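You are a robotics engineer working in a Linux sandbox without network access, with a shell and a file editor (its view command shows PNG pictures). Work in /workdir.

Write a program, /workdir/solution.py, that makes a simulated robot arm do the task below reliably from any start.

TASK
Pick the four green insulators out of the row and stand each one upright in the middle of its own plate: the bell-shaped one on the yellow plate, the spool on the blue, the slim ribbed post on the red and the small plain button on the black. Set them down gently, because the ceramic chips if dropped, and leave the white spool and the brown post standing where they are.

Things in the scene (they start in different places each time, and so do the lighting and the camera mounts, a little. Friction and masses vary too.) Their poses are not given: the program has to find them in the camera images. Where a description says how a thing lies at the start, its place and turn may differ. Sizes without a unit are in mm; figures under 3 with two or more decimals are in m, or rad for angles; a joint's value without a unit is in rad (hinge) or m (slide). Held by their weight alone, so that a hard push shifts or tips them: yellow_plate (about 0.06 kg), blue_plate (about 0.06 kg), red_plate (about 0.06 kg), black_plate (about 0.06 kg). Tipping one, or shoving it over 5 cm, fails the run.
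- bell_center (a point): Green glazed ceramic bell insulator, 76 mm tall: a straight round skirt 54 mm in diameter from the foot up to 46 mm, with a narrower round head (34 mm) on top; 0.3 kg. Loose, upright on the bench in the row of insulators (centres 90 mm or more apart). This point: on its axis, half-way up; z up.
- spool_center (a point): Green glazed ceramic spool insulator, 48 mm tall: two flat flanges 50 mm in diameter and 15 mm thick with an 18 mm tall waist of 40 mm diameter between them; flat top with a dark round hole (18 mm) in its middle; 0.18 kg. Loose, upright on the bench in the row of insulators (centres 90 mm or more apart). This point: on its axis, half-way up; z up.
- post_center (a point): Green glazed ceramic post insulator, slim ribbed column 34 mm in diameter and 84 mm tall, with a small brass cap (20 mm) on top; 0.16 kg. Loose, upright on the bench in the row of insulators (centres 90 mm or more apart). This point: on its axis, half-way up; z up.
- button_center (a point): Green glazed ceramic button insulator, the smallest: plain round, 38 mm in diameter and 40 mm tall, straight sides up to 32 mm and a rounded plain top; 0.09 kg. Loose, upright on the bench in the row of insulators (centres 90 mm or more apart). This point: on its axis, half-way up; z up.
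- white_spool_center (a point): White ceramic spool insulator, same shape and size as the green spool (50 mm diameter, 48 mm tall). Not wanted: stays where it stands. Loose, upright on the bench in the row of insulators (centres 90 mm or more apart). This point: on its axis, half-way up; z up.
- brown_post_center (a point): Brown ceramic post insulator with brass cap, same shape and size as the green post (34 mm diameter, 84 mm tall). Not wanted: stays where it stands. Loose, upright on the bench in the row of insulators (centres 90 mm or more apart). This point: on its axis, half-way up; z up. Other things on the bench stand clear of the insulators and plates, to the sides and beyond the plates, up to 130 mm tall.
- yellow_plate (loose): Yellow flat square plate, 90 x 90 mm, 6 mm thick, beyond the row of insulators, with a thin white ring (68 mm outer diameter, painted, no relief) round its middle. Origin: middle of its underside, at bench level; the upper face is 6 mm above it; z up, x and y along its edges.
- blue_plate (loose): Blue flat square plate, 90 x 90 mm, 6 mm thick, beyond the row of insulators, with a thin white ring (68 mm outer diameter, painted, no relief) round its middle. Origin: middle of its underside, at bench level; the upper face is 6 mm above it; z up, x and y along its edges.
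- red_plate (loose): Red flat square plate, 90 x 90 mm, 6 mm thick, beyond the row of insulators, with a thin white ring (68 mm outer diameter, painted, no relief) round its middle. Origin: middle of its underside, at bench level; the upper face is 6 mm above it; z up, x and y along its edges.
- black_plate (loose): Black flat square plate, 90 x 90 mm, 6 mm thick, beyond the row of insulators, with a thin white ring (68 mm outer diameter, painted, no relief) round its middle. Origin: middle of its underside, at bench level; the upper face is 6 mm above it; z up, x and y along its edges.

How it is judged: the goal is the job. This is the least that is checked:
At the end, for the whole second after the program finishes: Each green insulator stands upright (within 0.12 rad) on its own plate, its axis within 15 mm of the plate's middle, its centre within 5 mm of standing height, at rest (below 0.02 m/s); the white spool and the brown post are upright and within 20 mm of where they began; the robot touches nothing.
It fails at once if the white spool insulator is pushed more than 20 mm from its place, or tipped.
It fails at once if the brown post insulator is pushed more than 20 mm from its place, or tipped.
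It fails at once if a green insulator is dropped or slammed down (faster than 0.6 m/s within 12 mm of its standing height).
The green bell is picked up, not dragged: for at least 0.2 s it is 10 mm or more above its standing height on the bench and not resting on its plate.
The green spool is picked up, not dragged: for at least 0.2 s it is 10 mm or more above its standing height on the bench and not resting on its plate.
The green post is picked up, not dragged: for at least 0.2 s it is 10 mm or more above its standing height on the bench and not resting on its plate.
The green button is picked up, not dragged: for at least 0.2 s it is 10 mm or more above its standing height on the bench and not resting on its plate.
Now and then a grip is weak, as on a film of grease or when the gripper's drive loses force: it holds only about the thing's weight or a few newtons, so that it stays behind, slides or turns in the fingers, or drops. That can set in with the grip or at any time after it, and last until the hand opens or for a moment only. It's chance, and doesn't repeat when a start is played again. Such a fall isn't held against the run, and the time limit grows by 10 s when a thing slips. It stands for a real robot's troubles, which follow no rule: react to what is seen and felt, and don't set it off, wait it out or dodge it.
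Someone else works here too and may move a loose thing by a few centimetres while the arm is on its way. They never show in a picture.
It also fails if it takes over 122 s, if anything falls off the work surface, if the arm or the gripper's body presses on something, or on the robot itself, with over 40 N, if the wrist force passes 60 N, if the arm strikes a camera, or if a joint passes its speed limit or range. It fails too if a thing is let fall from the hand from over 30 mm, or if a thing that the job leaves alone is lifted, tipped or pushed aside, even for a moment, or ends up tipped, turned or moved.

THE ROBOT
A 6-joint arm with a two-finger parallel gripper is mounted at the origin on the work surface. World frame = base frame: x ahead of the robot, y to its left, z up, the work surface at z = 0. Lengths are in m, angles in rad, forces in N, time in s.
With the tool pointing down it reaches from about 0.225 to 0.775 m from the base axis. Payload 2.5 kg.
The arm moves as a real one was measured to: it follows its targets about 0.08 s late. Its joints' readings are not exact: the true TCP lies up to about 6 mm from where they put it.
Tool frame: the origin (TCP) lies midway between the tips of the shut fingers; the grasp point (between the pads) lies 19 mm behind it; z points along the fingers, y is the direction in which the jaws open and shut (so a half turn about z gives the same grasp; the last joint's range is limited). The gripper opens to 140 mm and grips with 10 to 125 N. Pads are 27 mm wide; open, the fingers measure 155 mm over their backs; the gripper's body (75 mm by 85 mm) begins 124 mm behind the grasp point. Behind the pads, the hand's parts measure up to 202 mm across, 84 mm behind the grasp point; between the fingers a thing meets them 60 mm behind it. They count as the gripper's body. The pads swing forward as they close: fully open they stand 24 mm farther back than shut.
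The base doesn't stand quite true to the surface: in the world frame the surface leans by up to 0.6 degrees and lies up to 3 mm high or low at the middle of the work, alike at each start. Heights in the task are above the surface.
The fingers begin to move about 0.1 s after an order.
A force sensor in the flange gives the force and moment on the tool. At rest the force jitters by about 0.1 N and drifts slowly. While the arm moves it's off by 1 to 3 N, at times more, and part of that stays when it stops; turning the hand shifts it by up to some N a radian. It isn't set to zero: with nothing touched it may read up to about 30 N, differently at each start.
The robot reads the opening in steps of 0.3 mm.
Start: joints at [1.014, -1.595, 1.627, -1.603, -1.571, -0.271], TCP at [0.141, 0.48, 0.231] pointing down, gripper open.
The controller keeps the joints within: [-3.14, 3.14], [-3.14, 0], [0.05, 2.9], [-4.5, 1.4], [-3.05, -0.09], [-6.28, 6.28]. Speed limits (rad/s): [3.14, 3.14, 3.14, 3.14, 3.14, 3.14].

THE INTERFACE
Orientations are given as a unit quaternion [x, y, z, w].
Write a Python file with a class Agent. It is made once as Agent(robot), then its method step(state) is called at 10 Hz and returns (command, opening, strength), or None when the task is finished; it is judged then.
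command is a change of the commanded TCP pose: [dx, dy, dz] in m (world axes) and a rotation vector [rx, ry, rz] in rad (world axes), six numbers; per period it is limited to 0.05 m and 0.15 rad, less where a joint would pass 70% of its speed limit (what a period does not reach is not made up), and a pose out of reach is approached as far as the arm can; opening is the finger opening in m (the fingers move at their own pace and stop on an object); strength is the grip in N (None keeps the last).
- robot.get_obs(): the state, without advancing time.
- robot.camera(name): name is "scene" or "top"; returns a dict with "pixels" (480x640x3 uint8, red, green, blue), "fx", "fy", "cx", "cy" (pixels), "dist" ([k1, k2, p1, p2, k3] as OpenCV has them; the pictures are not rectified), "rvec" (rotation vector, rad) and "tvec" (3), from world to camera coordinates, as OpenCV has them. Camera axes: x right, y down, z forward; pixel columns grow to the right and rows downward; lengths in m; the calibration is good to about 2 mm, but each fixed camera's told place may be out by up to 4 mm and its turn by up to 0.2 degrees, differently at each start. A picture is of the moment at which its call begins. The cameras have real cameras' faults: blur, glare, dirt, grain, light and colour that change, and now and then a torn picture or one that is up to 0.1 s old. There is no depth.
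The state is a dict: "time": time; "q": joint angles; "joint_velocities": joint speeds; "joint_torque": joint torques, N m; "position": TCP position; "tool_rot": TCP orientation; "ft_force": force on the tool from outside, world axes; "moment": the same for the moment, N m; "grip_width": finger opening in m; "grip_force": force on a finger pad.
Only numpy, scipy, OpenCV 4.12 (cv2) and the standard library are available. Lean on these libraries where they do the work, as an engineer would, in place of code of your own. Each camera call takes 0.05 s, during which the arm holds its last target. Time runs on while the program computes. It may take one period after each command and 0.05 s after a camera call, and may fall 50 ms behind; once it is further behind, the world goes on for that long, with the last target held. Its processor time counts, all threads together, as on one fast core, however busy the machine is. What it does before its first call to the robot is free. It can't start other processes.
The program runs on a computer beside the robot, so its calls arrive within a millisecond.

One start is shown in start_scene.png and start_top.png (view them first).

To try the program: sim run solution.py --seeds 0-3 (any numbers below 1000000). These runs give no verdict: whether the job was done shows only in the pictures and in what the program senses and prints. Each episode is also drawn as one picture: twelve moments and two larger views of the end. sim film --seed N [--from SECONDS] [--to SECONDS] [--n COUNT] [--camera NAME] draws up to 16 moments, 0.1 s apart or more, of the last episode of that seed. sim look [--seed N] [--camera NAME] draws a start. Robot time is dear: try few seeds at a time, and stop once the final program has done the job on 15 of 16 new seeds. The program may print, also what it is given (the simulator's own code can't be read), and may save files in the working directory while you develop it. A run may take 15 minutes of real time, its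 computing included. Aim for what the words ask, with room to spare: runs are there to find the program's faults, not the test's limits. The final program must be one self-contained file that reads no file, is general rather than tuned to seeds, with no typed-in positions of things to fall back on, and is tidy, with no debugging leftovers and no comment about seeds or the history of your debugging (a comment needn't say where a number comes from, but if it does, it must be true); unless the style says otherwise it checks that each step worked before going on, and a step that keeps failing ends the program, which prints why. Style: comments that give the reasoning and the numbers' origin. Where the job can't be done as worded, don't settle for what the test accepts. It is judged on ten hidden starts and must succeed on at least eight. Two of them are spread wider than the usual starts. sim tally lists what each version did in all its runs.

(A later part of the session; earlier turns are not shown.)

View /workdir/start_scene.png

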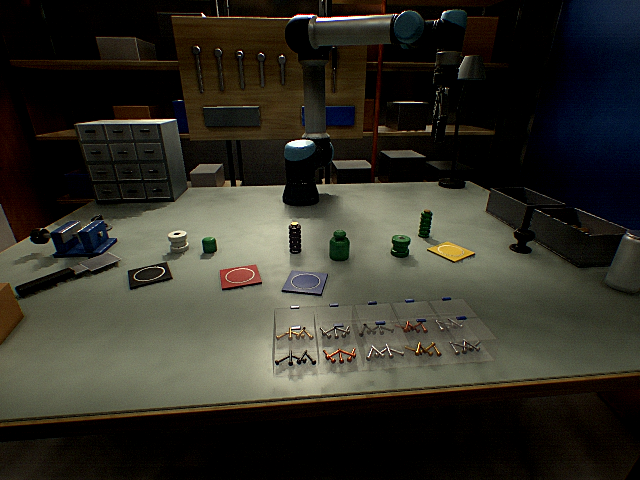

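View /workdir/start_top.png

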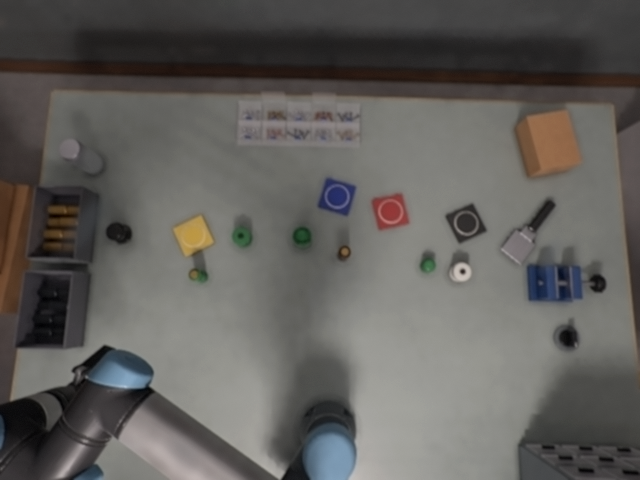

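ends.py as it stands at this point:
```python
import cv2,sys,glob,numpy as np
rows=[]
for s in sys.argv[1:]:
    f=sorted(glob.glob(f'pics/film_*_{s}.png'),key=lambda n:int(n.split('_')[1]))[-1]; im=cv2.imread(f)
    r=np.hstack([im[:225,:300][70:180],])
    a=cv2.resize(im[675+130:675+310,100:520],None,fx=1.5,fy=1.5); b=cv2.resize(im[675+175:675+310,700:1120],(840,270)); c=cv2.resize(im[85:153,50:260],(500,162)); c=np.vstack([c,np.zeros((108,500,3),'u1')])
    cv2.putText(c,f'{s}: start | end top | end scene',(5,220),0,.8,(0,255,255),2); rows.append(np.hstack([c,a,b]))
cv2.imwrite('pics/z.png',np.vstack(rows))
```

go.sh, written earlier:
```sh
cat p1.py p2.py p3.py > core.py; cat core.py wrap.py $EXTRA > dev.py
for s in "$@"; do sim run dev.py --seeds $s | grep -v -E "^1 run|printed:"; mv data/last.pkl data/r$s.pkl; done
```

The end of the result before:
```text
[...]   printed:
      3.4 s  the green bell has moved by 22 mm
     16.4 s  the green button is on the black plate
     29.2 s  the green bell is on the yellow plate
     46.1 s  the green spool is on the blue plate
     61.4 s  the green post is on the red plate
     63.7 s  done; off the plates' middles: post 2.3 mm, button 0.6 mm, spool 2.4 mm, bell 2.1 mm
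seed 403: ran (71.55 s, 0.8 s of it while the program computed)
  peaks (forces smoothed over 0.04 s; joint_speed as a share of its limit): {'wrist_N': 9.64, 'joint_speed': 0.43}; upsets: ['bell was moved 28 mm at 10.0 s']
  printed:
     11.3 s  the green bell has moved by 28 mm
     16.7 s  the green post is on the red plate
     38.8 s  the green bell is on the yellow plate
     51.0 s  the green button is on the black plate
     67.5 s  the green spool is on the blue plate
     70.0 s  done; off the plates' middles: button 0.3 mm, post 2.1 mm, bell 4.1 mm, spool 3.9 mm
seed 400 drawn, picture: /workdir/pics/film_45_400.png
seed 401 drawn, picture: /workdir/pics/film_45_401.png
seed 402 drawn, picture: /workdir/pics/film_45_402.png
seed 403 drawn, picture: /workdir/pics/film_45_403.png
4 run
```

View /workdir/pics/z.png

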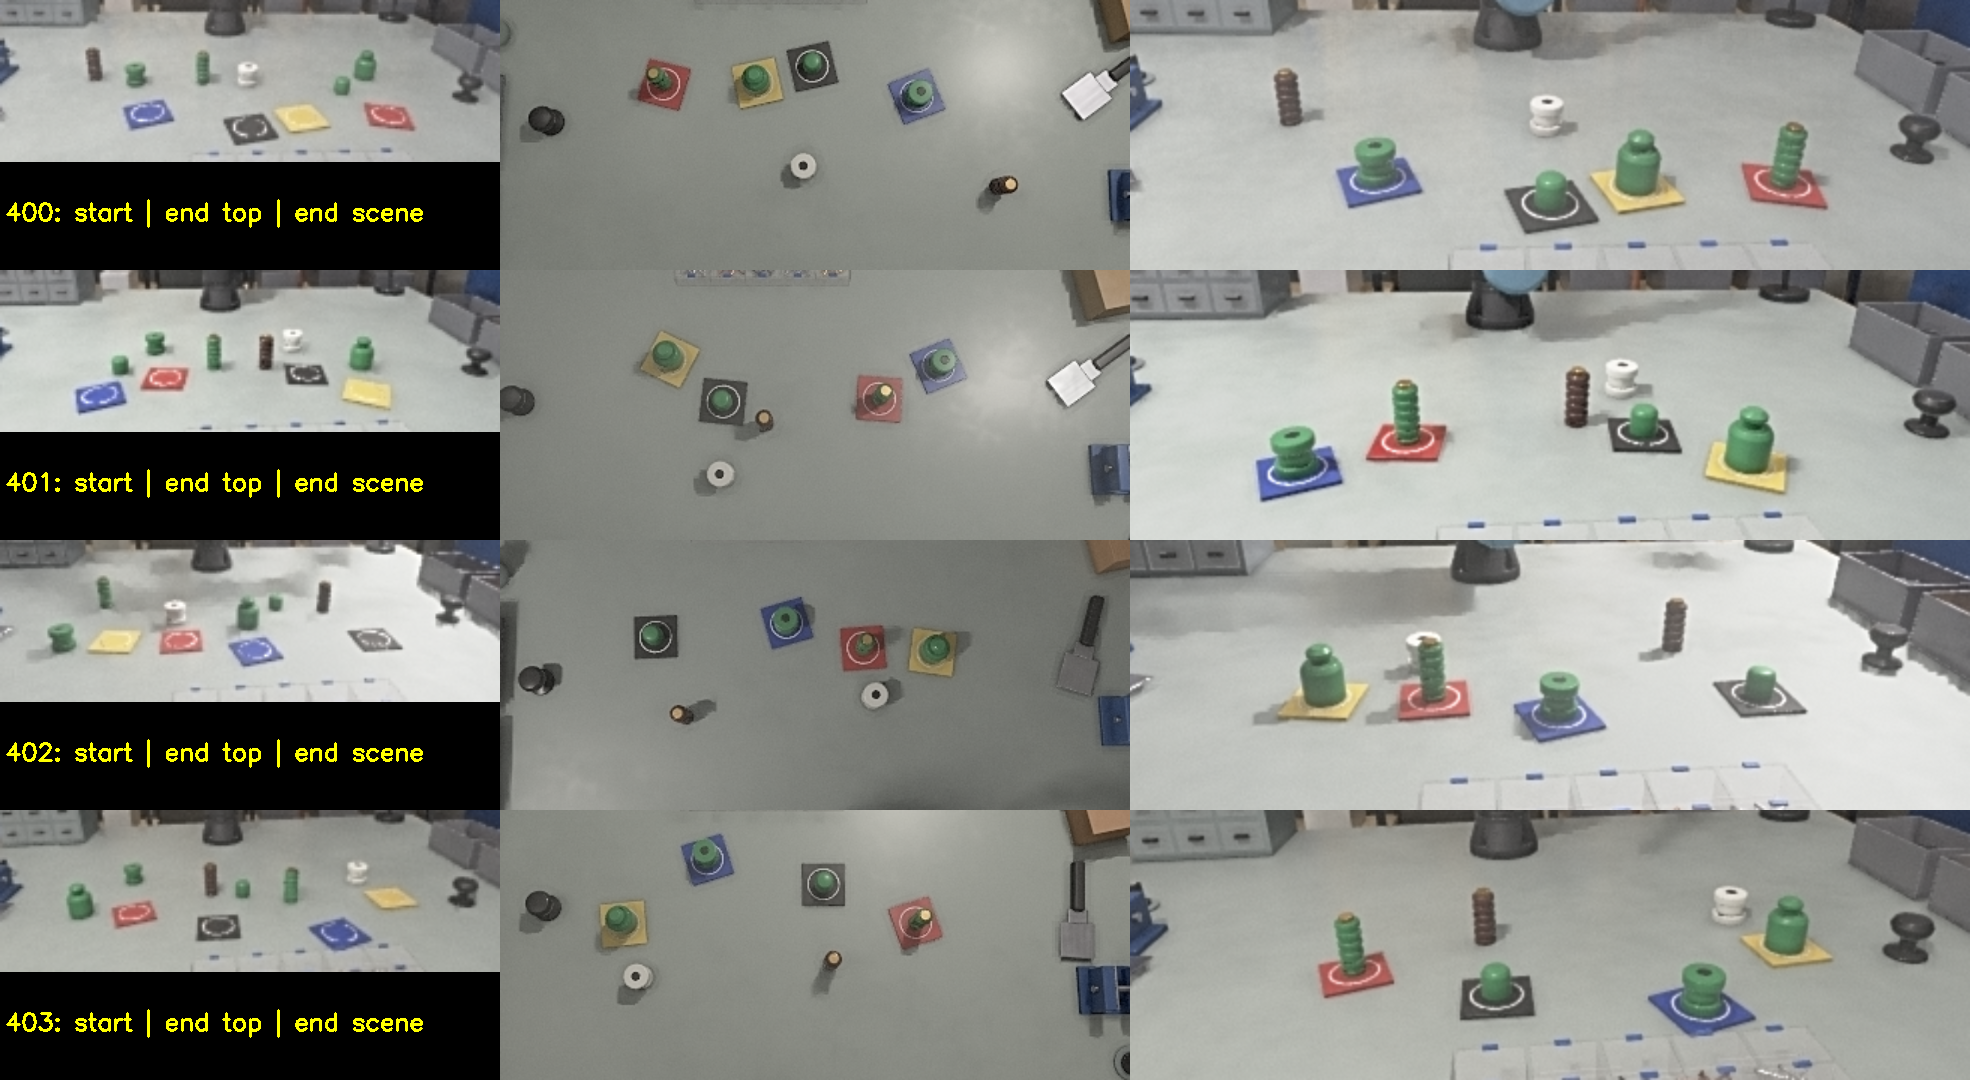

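```bash
cd /workdir; sim run solution.py --seeds 404-409 | grep -v -E "is on the|printed:|drawn"; python3 ends.py 404 405 406 407 408 409
```

View /workdir/pics/z.png

```text
seed 404: ran (64.3 s, 1.05 s of it while the program computed)
  peaks (forces smoothed over 0.04 s; joint_speed as a share of its limit): {'wrist_N': 12.59, 'joint_speed': 0.3}; upsets: ['bell was moved 27 mm at 11.2 s']
     12.4 s  the green bell has moved by 27 mm
     62.6 s  done; off the plates' middles: button 5.0 mm, spool 1.5 mm, bell 4.7 mm, post 2.2 mm
seed 405: ran (97.2 s, 1.05 s of it while the program computed)
  peaks (forces smoothed over 0.04 s; joint_speed as a share of its limit): {'wrist_N': 12.37, 'joint_speed': 0.37}
     42.1 s  the green spool has moved by 12 mm
     59.0 s  the black plate has moved by 6 mm
     95.5 s  done; off the plates' middles: button 2.8 mm, spool 1.4 mm, post 5.6 mm, bell 0.8 mm
seed 406: ran (55.24 s, 0.94 s of it while the program computed)
  peaks (forces smoothed over 0.04 s; joint_speed as a share of its limit): {'wrist_N': 9.22, 'joint_speed': 0.3}
     53.6 s  done; off the plates' middles: button 1.0 mm, spool 1.1 mm, bell 1.3 mm, post 2.5 mm
seed 407: ran (60.92 s, 1.12 s of it while the program computed)
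  peaks (forces smoothed over 0.04 s; joint_speed as a share of its limit): {'wrist_N': 9.7, 'joint_speed': 0.3}
     59.3 s  done; off the plates' middles: button 1.8 mm, post 2.1 mm, spool 3.6 mm, bell 1.8 mm
seed 408: ran (67.81 s, 1.11 s of it while the program computed)
  peaks (forces smoothed over 0.04 s; joint_speed as a share of its limit): {'wrist_N': 12.01, 'joint_speed': 0.31}; upsets: ['bell was moved 26 mm at 2.7 s']
      3.3 s  the green bell has moved by 27 mm
     66.2 s  done; off the plates' middles: button 0.5 mm, post 1.0 mm, spool 1.7 mm, bell 1.0 mm
seed 409: ran (60.89 s, 1.39 s of it while the program computed)
  peaks (forces smoothed over 0.04 s; joint_speed as a share of its limit): {'wrist_N': 17.06, 'joint_speed': 0.36}
     27.2 s  the green spool doesn't stand where it was put
     59.2 s  done; off the plates' middles: button 2.4 mm, spool 2.8 mm, bell 1.7 mm, post 1.8 mm
6 run
```

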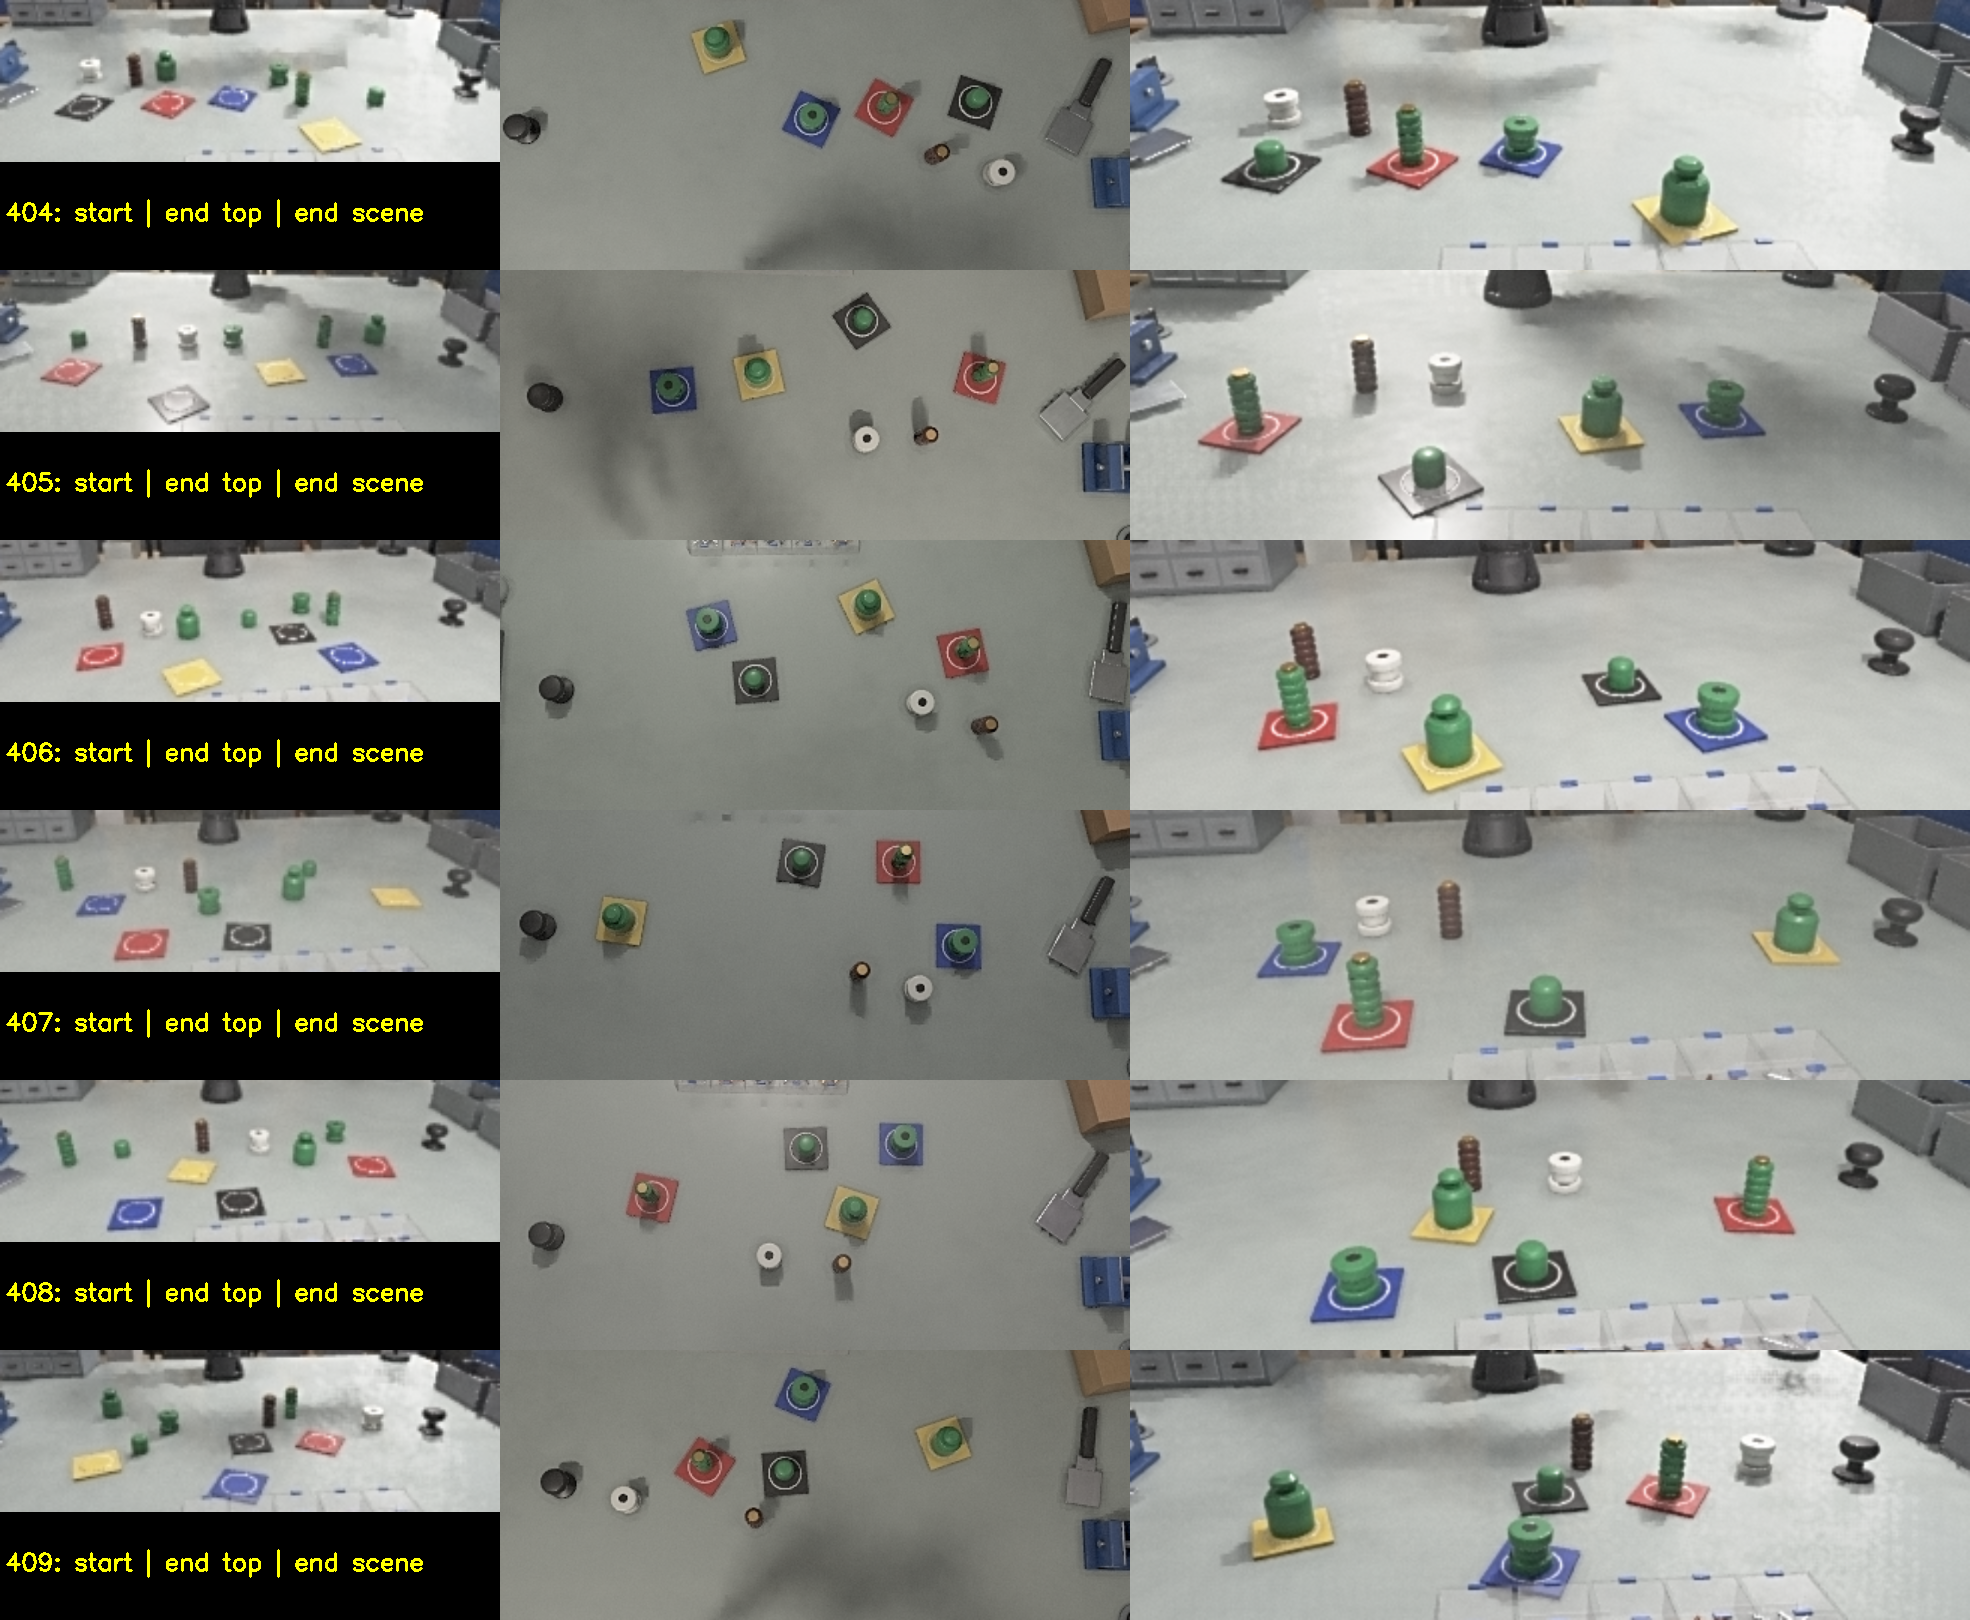

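```bash
cd /workdir; sim run solution.py --seeds 410-415 | grep -v -E "printed:|drawn"; python3 ends.py 410 411 412 413 414 415; sim film --seed 405 --from 40 --to 95 --n 16 --camera scene | tee f.txt; cp $(cut -d' ' -f2 f.txt) pics/z2.png
```

View /workdir/pics/z.png

View /workdir/pics/z2.png

```text
seed 410: ran (61.54 s, 0.74 s of it while the program computed)
  peaks (forces smoothed over 0.04 s; joint_speed as a share of its limit): {'wrist_N': 7.38, 'joint_speed': 0.43}
     15.4 s  the green bell is on the yellow plate
     27.2 s  the green post is on the red plate
     44.4 s  the green spool is on the blue plate
     57.3 s  the green button is on the black plate
     59.9 s  done; off the plates' middles: spool 5.7 mm, button 3.0 mm, post 3.0 mm, bell 2.0 mm
seed 411: ran (112.71 s, 2.16 s of it while the program computed)
  peaks (forces smoothed over 0.04 s; joint_speed as a share of its limit): {'wrist_N': 9.76, 'joint_speed': 0.36}; upsets: ['bell was moved 29 mm at 13.4 s']
     12.6 s  the green button is on the black plate
     14.0 s  the green bell has moved by 29 mm
     28.6 s  the green bell is on the yellow plate
     44.6 s  the green spool is on the blue plate
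     58.5 s  the green post is on the red plate
     64.8 s  the green spool has moved by 14 mm
     83.8 s  the green spool is on the blue plate
     89.7 s  the green spool has moved by 14 mm
    108.6 s  the green spool is on the blue plate
    111.1 s  done; off the plates' middles: button 0.2 mm, bell 1.8 mm, post 2.3 mm, spool 10.0 mm
seed 412: ran (77.41 s, 1.01 s of it while the program computed)
  peaks (forces smoothed over 0.04 s; joint_speed as a share of its limit): {'wrist_N': 16.59, 'joint_speed': 0.35}
     18.9 s  the green spool is on the blue plate
     31.8 s  the green post is on the red plate
     45.0 s  the green bell is on the yellow plate
     73.3 s  the green button is on the black plate
     75.8 s  done; off the plates' middles: button 0.8 mm, spool 5.9 mm, bell 1.7 mm, post 2.6 mm
seed 413: ran (62.63 s, 0.88 s of it while the program computed)
  peaks (forces smoothed over 0.04 s; joint_speed as a share of its limit): {'wrist_N': 10.53, 'joint_speed': 0.3}; upsets: ['bell was moved 29 mm at 2.5 s']
      3.3 s  the green bell has moved by 28 mm
     21.0 s  the green bell is on the yellow plate
     32.7 s  the green button is on the black plate
     45.1 s  the green spool is on the blue plate
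     58.5 s  the green post is on the red plate
     61.0 s  done; off the plates' middles: button 2.8 mm, post 2.1 mm, spool 2.1 mm, bell 1.4 mm
seed 414: ran (63.69 s, 0.89 s of it while the program computed)
  peaks (forces smoothed over 0.04 s; joint_speed as a share of its limit): {'wrist_N': 10.43, 'joint_speed': 0.4}
     15.6 s  the green bell is on the yellow plate
     30.3 s  the green button is on the black plate
     44.3 s  the green spool is on the blue plate
     59.7 s  the green post is on the red plate
     62.1 s  done; off the plates' middles: button 0.6 mm, post 0.6 mm, spool 1.8 mm, bell 0.4 mm
seed 415: ran (60.76 s, 0.66 s of it while the program computed)
  peaks (forces smoothed over 0.04 s; joint_speed as a share of its limit): {'wrist_N': 13.76, 'joint_speed': 0.3}
     15.7 s  the green button is on the black plate
     25.8 s  the green post is on the red plate
     42.8 s  the green spool is on the blue plate
     56.9 s  the green bell is on the yellow plate
     59.2 s  done; off the plates' middles: button 2.9 mm, spool 2.3 mm, bell 3.2 mm, post 2.9 mm
6 run
picture: /workdir/pics/part_7_405.png
```

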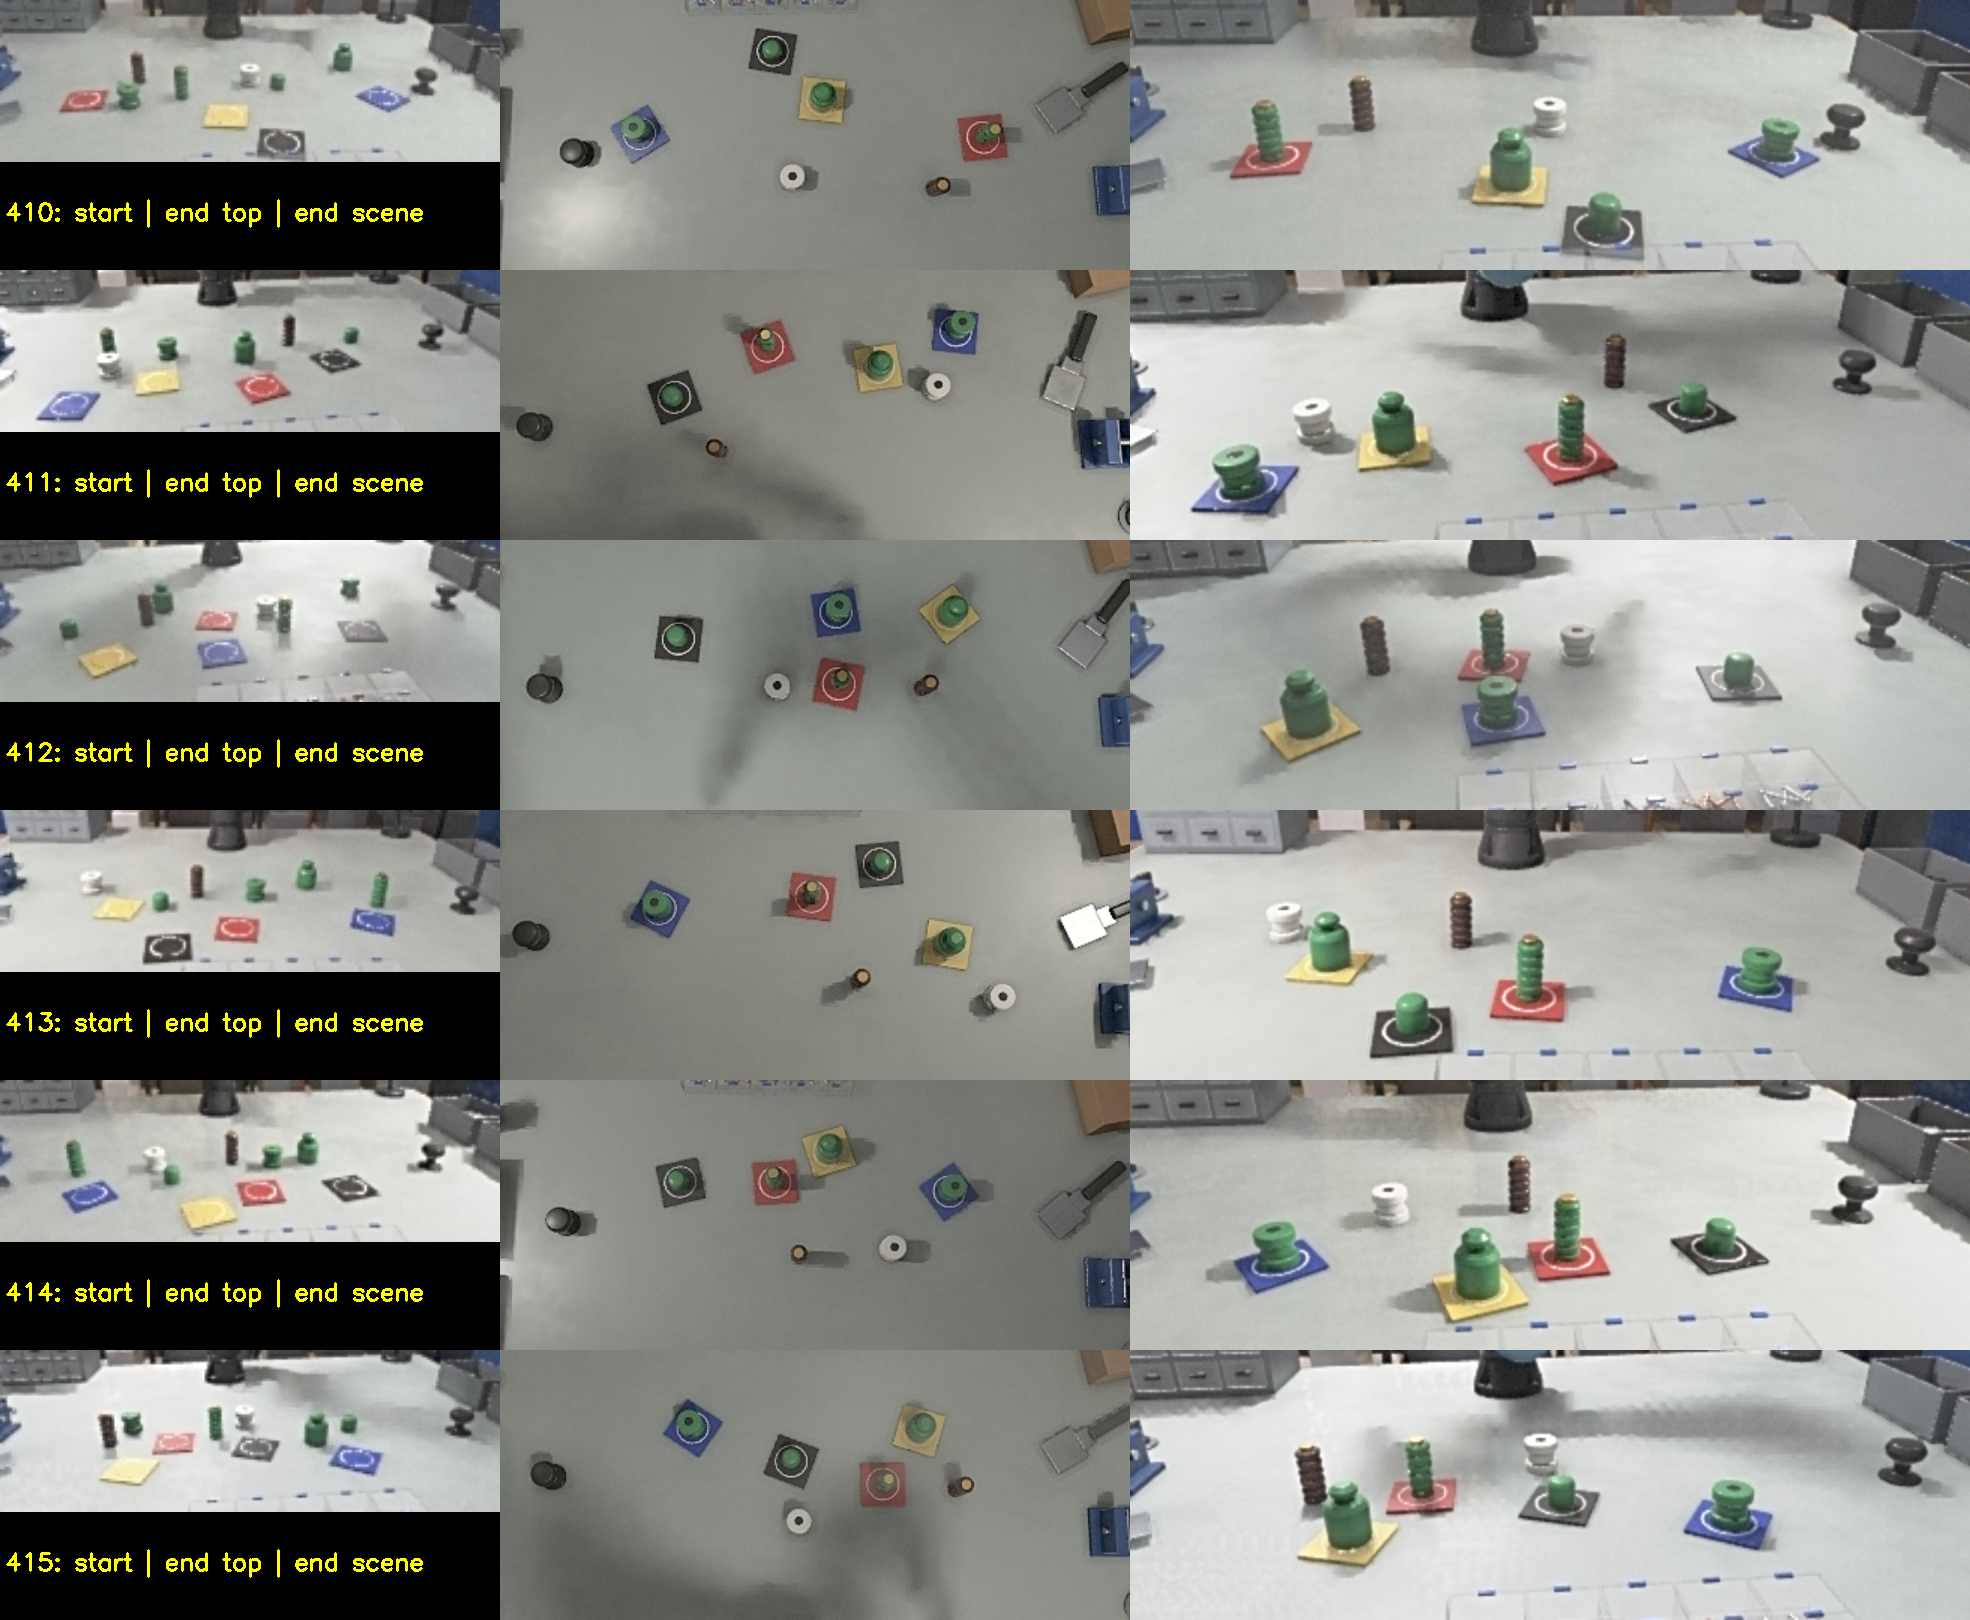

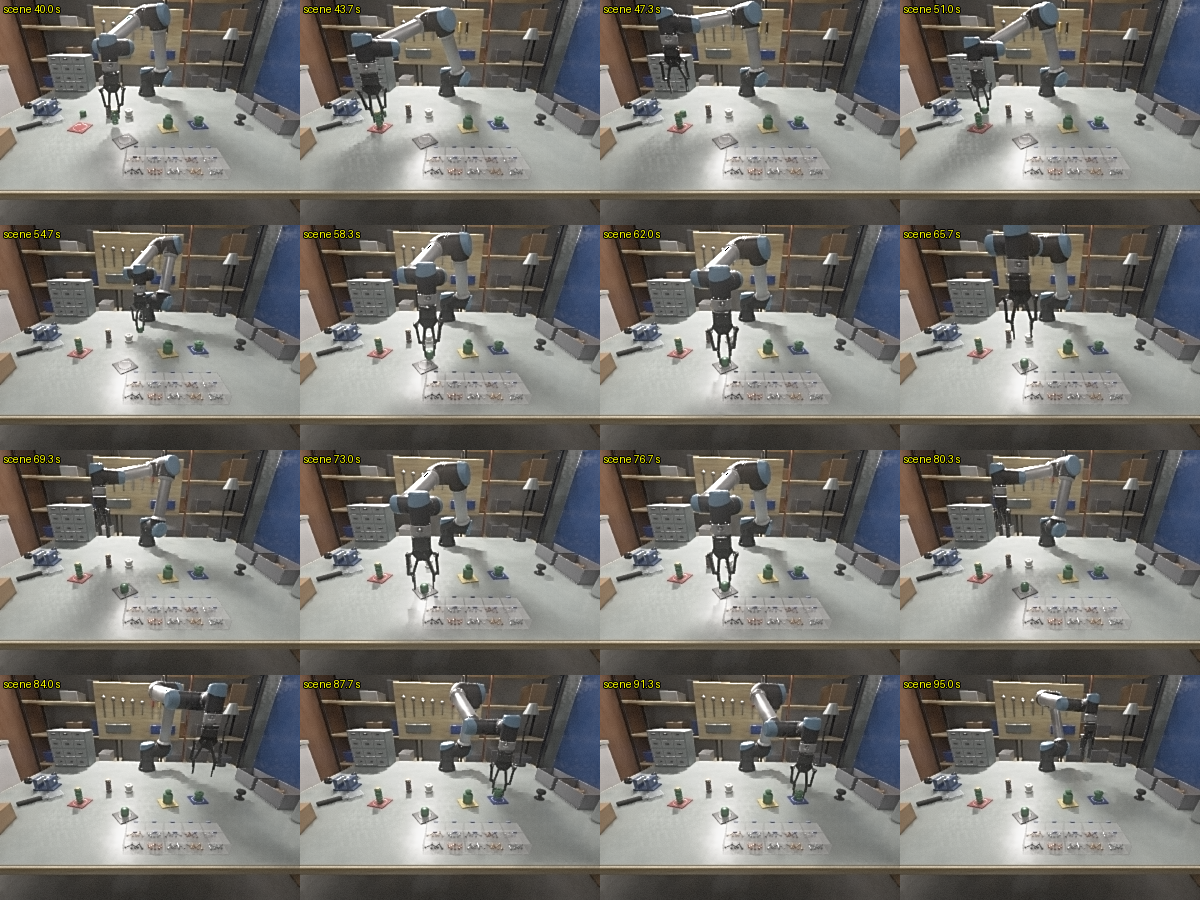

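```bash
cd /workdir; md5sum solution.py; grep -n -i -E "seed|open\(|environ|pickle|note\(" solution.py; sim tally; mkdir -p dev && mv p1.py p2.py p3.py per.py core.py old.py dev.py wrap.py w2.py inj_*.py t.py t2.py t3.py t4.py v.py lg.py sl.py crop.py ends.py grab.py go.sh f.txt data dev/; rm -rf __pycache__; ls
```

```text
fd39ba50f1eecb60dcb2baefe6640eab  solution.py
versions 1-3: 18 runs
version 4, dev.py: 4 runs, on seeds 2,5,8,11; peak wrist force 14 N, highest fall 0 mm, largest shift of a thing to be left alone 0 mm
version 5, dev.py: 1 runs, on seeds 7; peak wrist force 51 N, highest fall 0 mm, largest shift of a thing to be left alone 0 mm
version 6, dev.py: 1 runs, on seeds 9; peak wrist force 24 N, highest fall 7 mm, largest shift of a thing to be left alone 0 mm
version 7, dev.py: 1 runs, on seeds 10; peak wrist force 8 N, highest fall 0 mm, largest shift of a thing to be left alone 0 mm
version 8, dev.py: 1 runs, on seeds 12; peak wrist force 30 N, highest fall 0 mm, largest shift of a thing to be left alone 0 mm
version 9, solution.py: 4 runs, on seeds 100-103; peak wrist force 17 N, highest fall 0 mm, largest shift of a thing to be left alone 0 mm
version 10, solution.py: 4 runs, on seeds 200-203; peak wrist force 14 N, highest fall 0 mm, largest shift of a thing to be left alone 0 mm
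version 11, dev.py: 1 runs, on seeds 203; peak wrist force 12 N, highest fall 0 mm, largest shift of a thing to be left alone 0 mm
version 12, dev.py: 1 runs, on seeds 200; peak wrist force 10 N, highest fall 0 mm, largest shift of a thing to be left alone 0 mm
version 13, dev.py: 1 runs, on seeds 203; peak wrist force 13 N, highest fall 0 mm, largest shift of a thing to be left alone 0 mm
version 14, solution.py: 4 runs, on seeds 300-303; peak wrist force 18 N, highest fall 0 mm, largest shift of a thing to be left alone 0 mm
version 15, solution.py as it stands: 16 runs, on seeds 400-415; peak wrist force 17 N, highest fall 0 mm, largest shift of a thing to be left alone 0 mm
dev
pics
solution.py
start_scene.png
start_top.png
```

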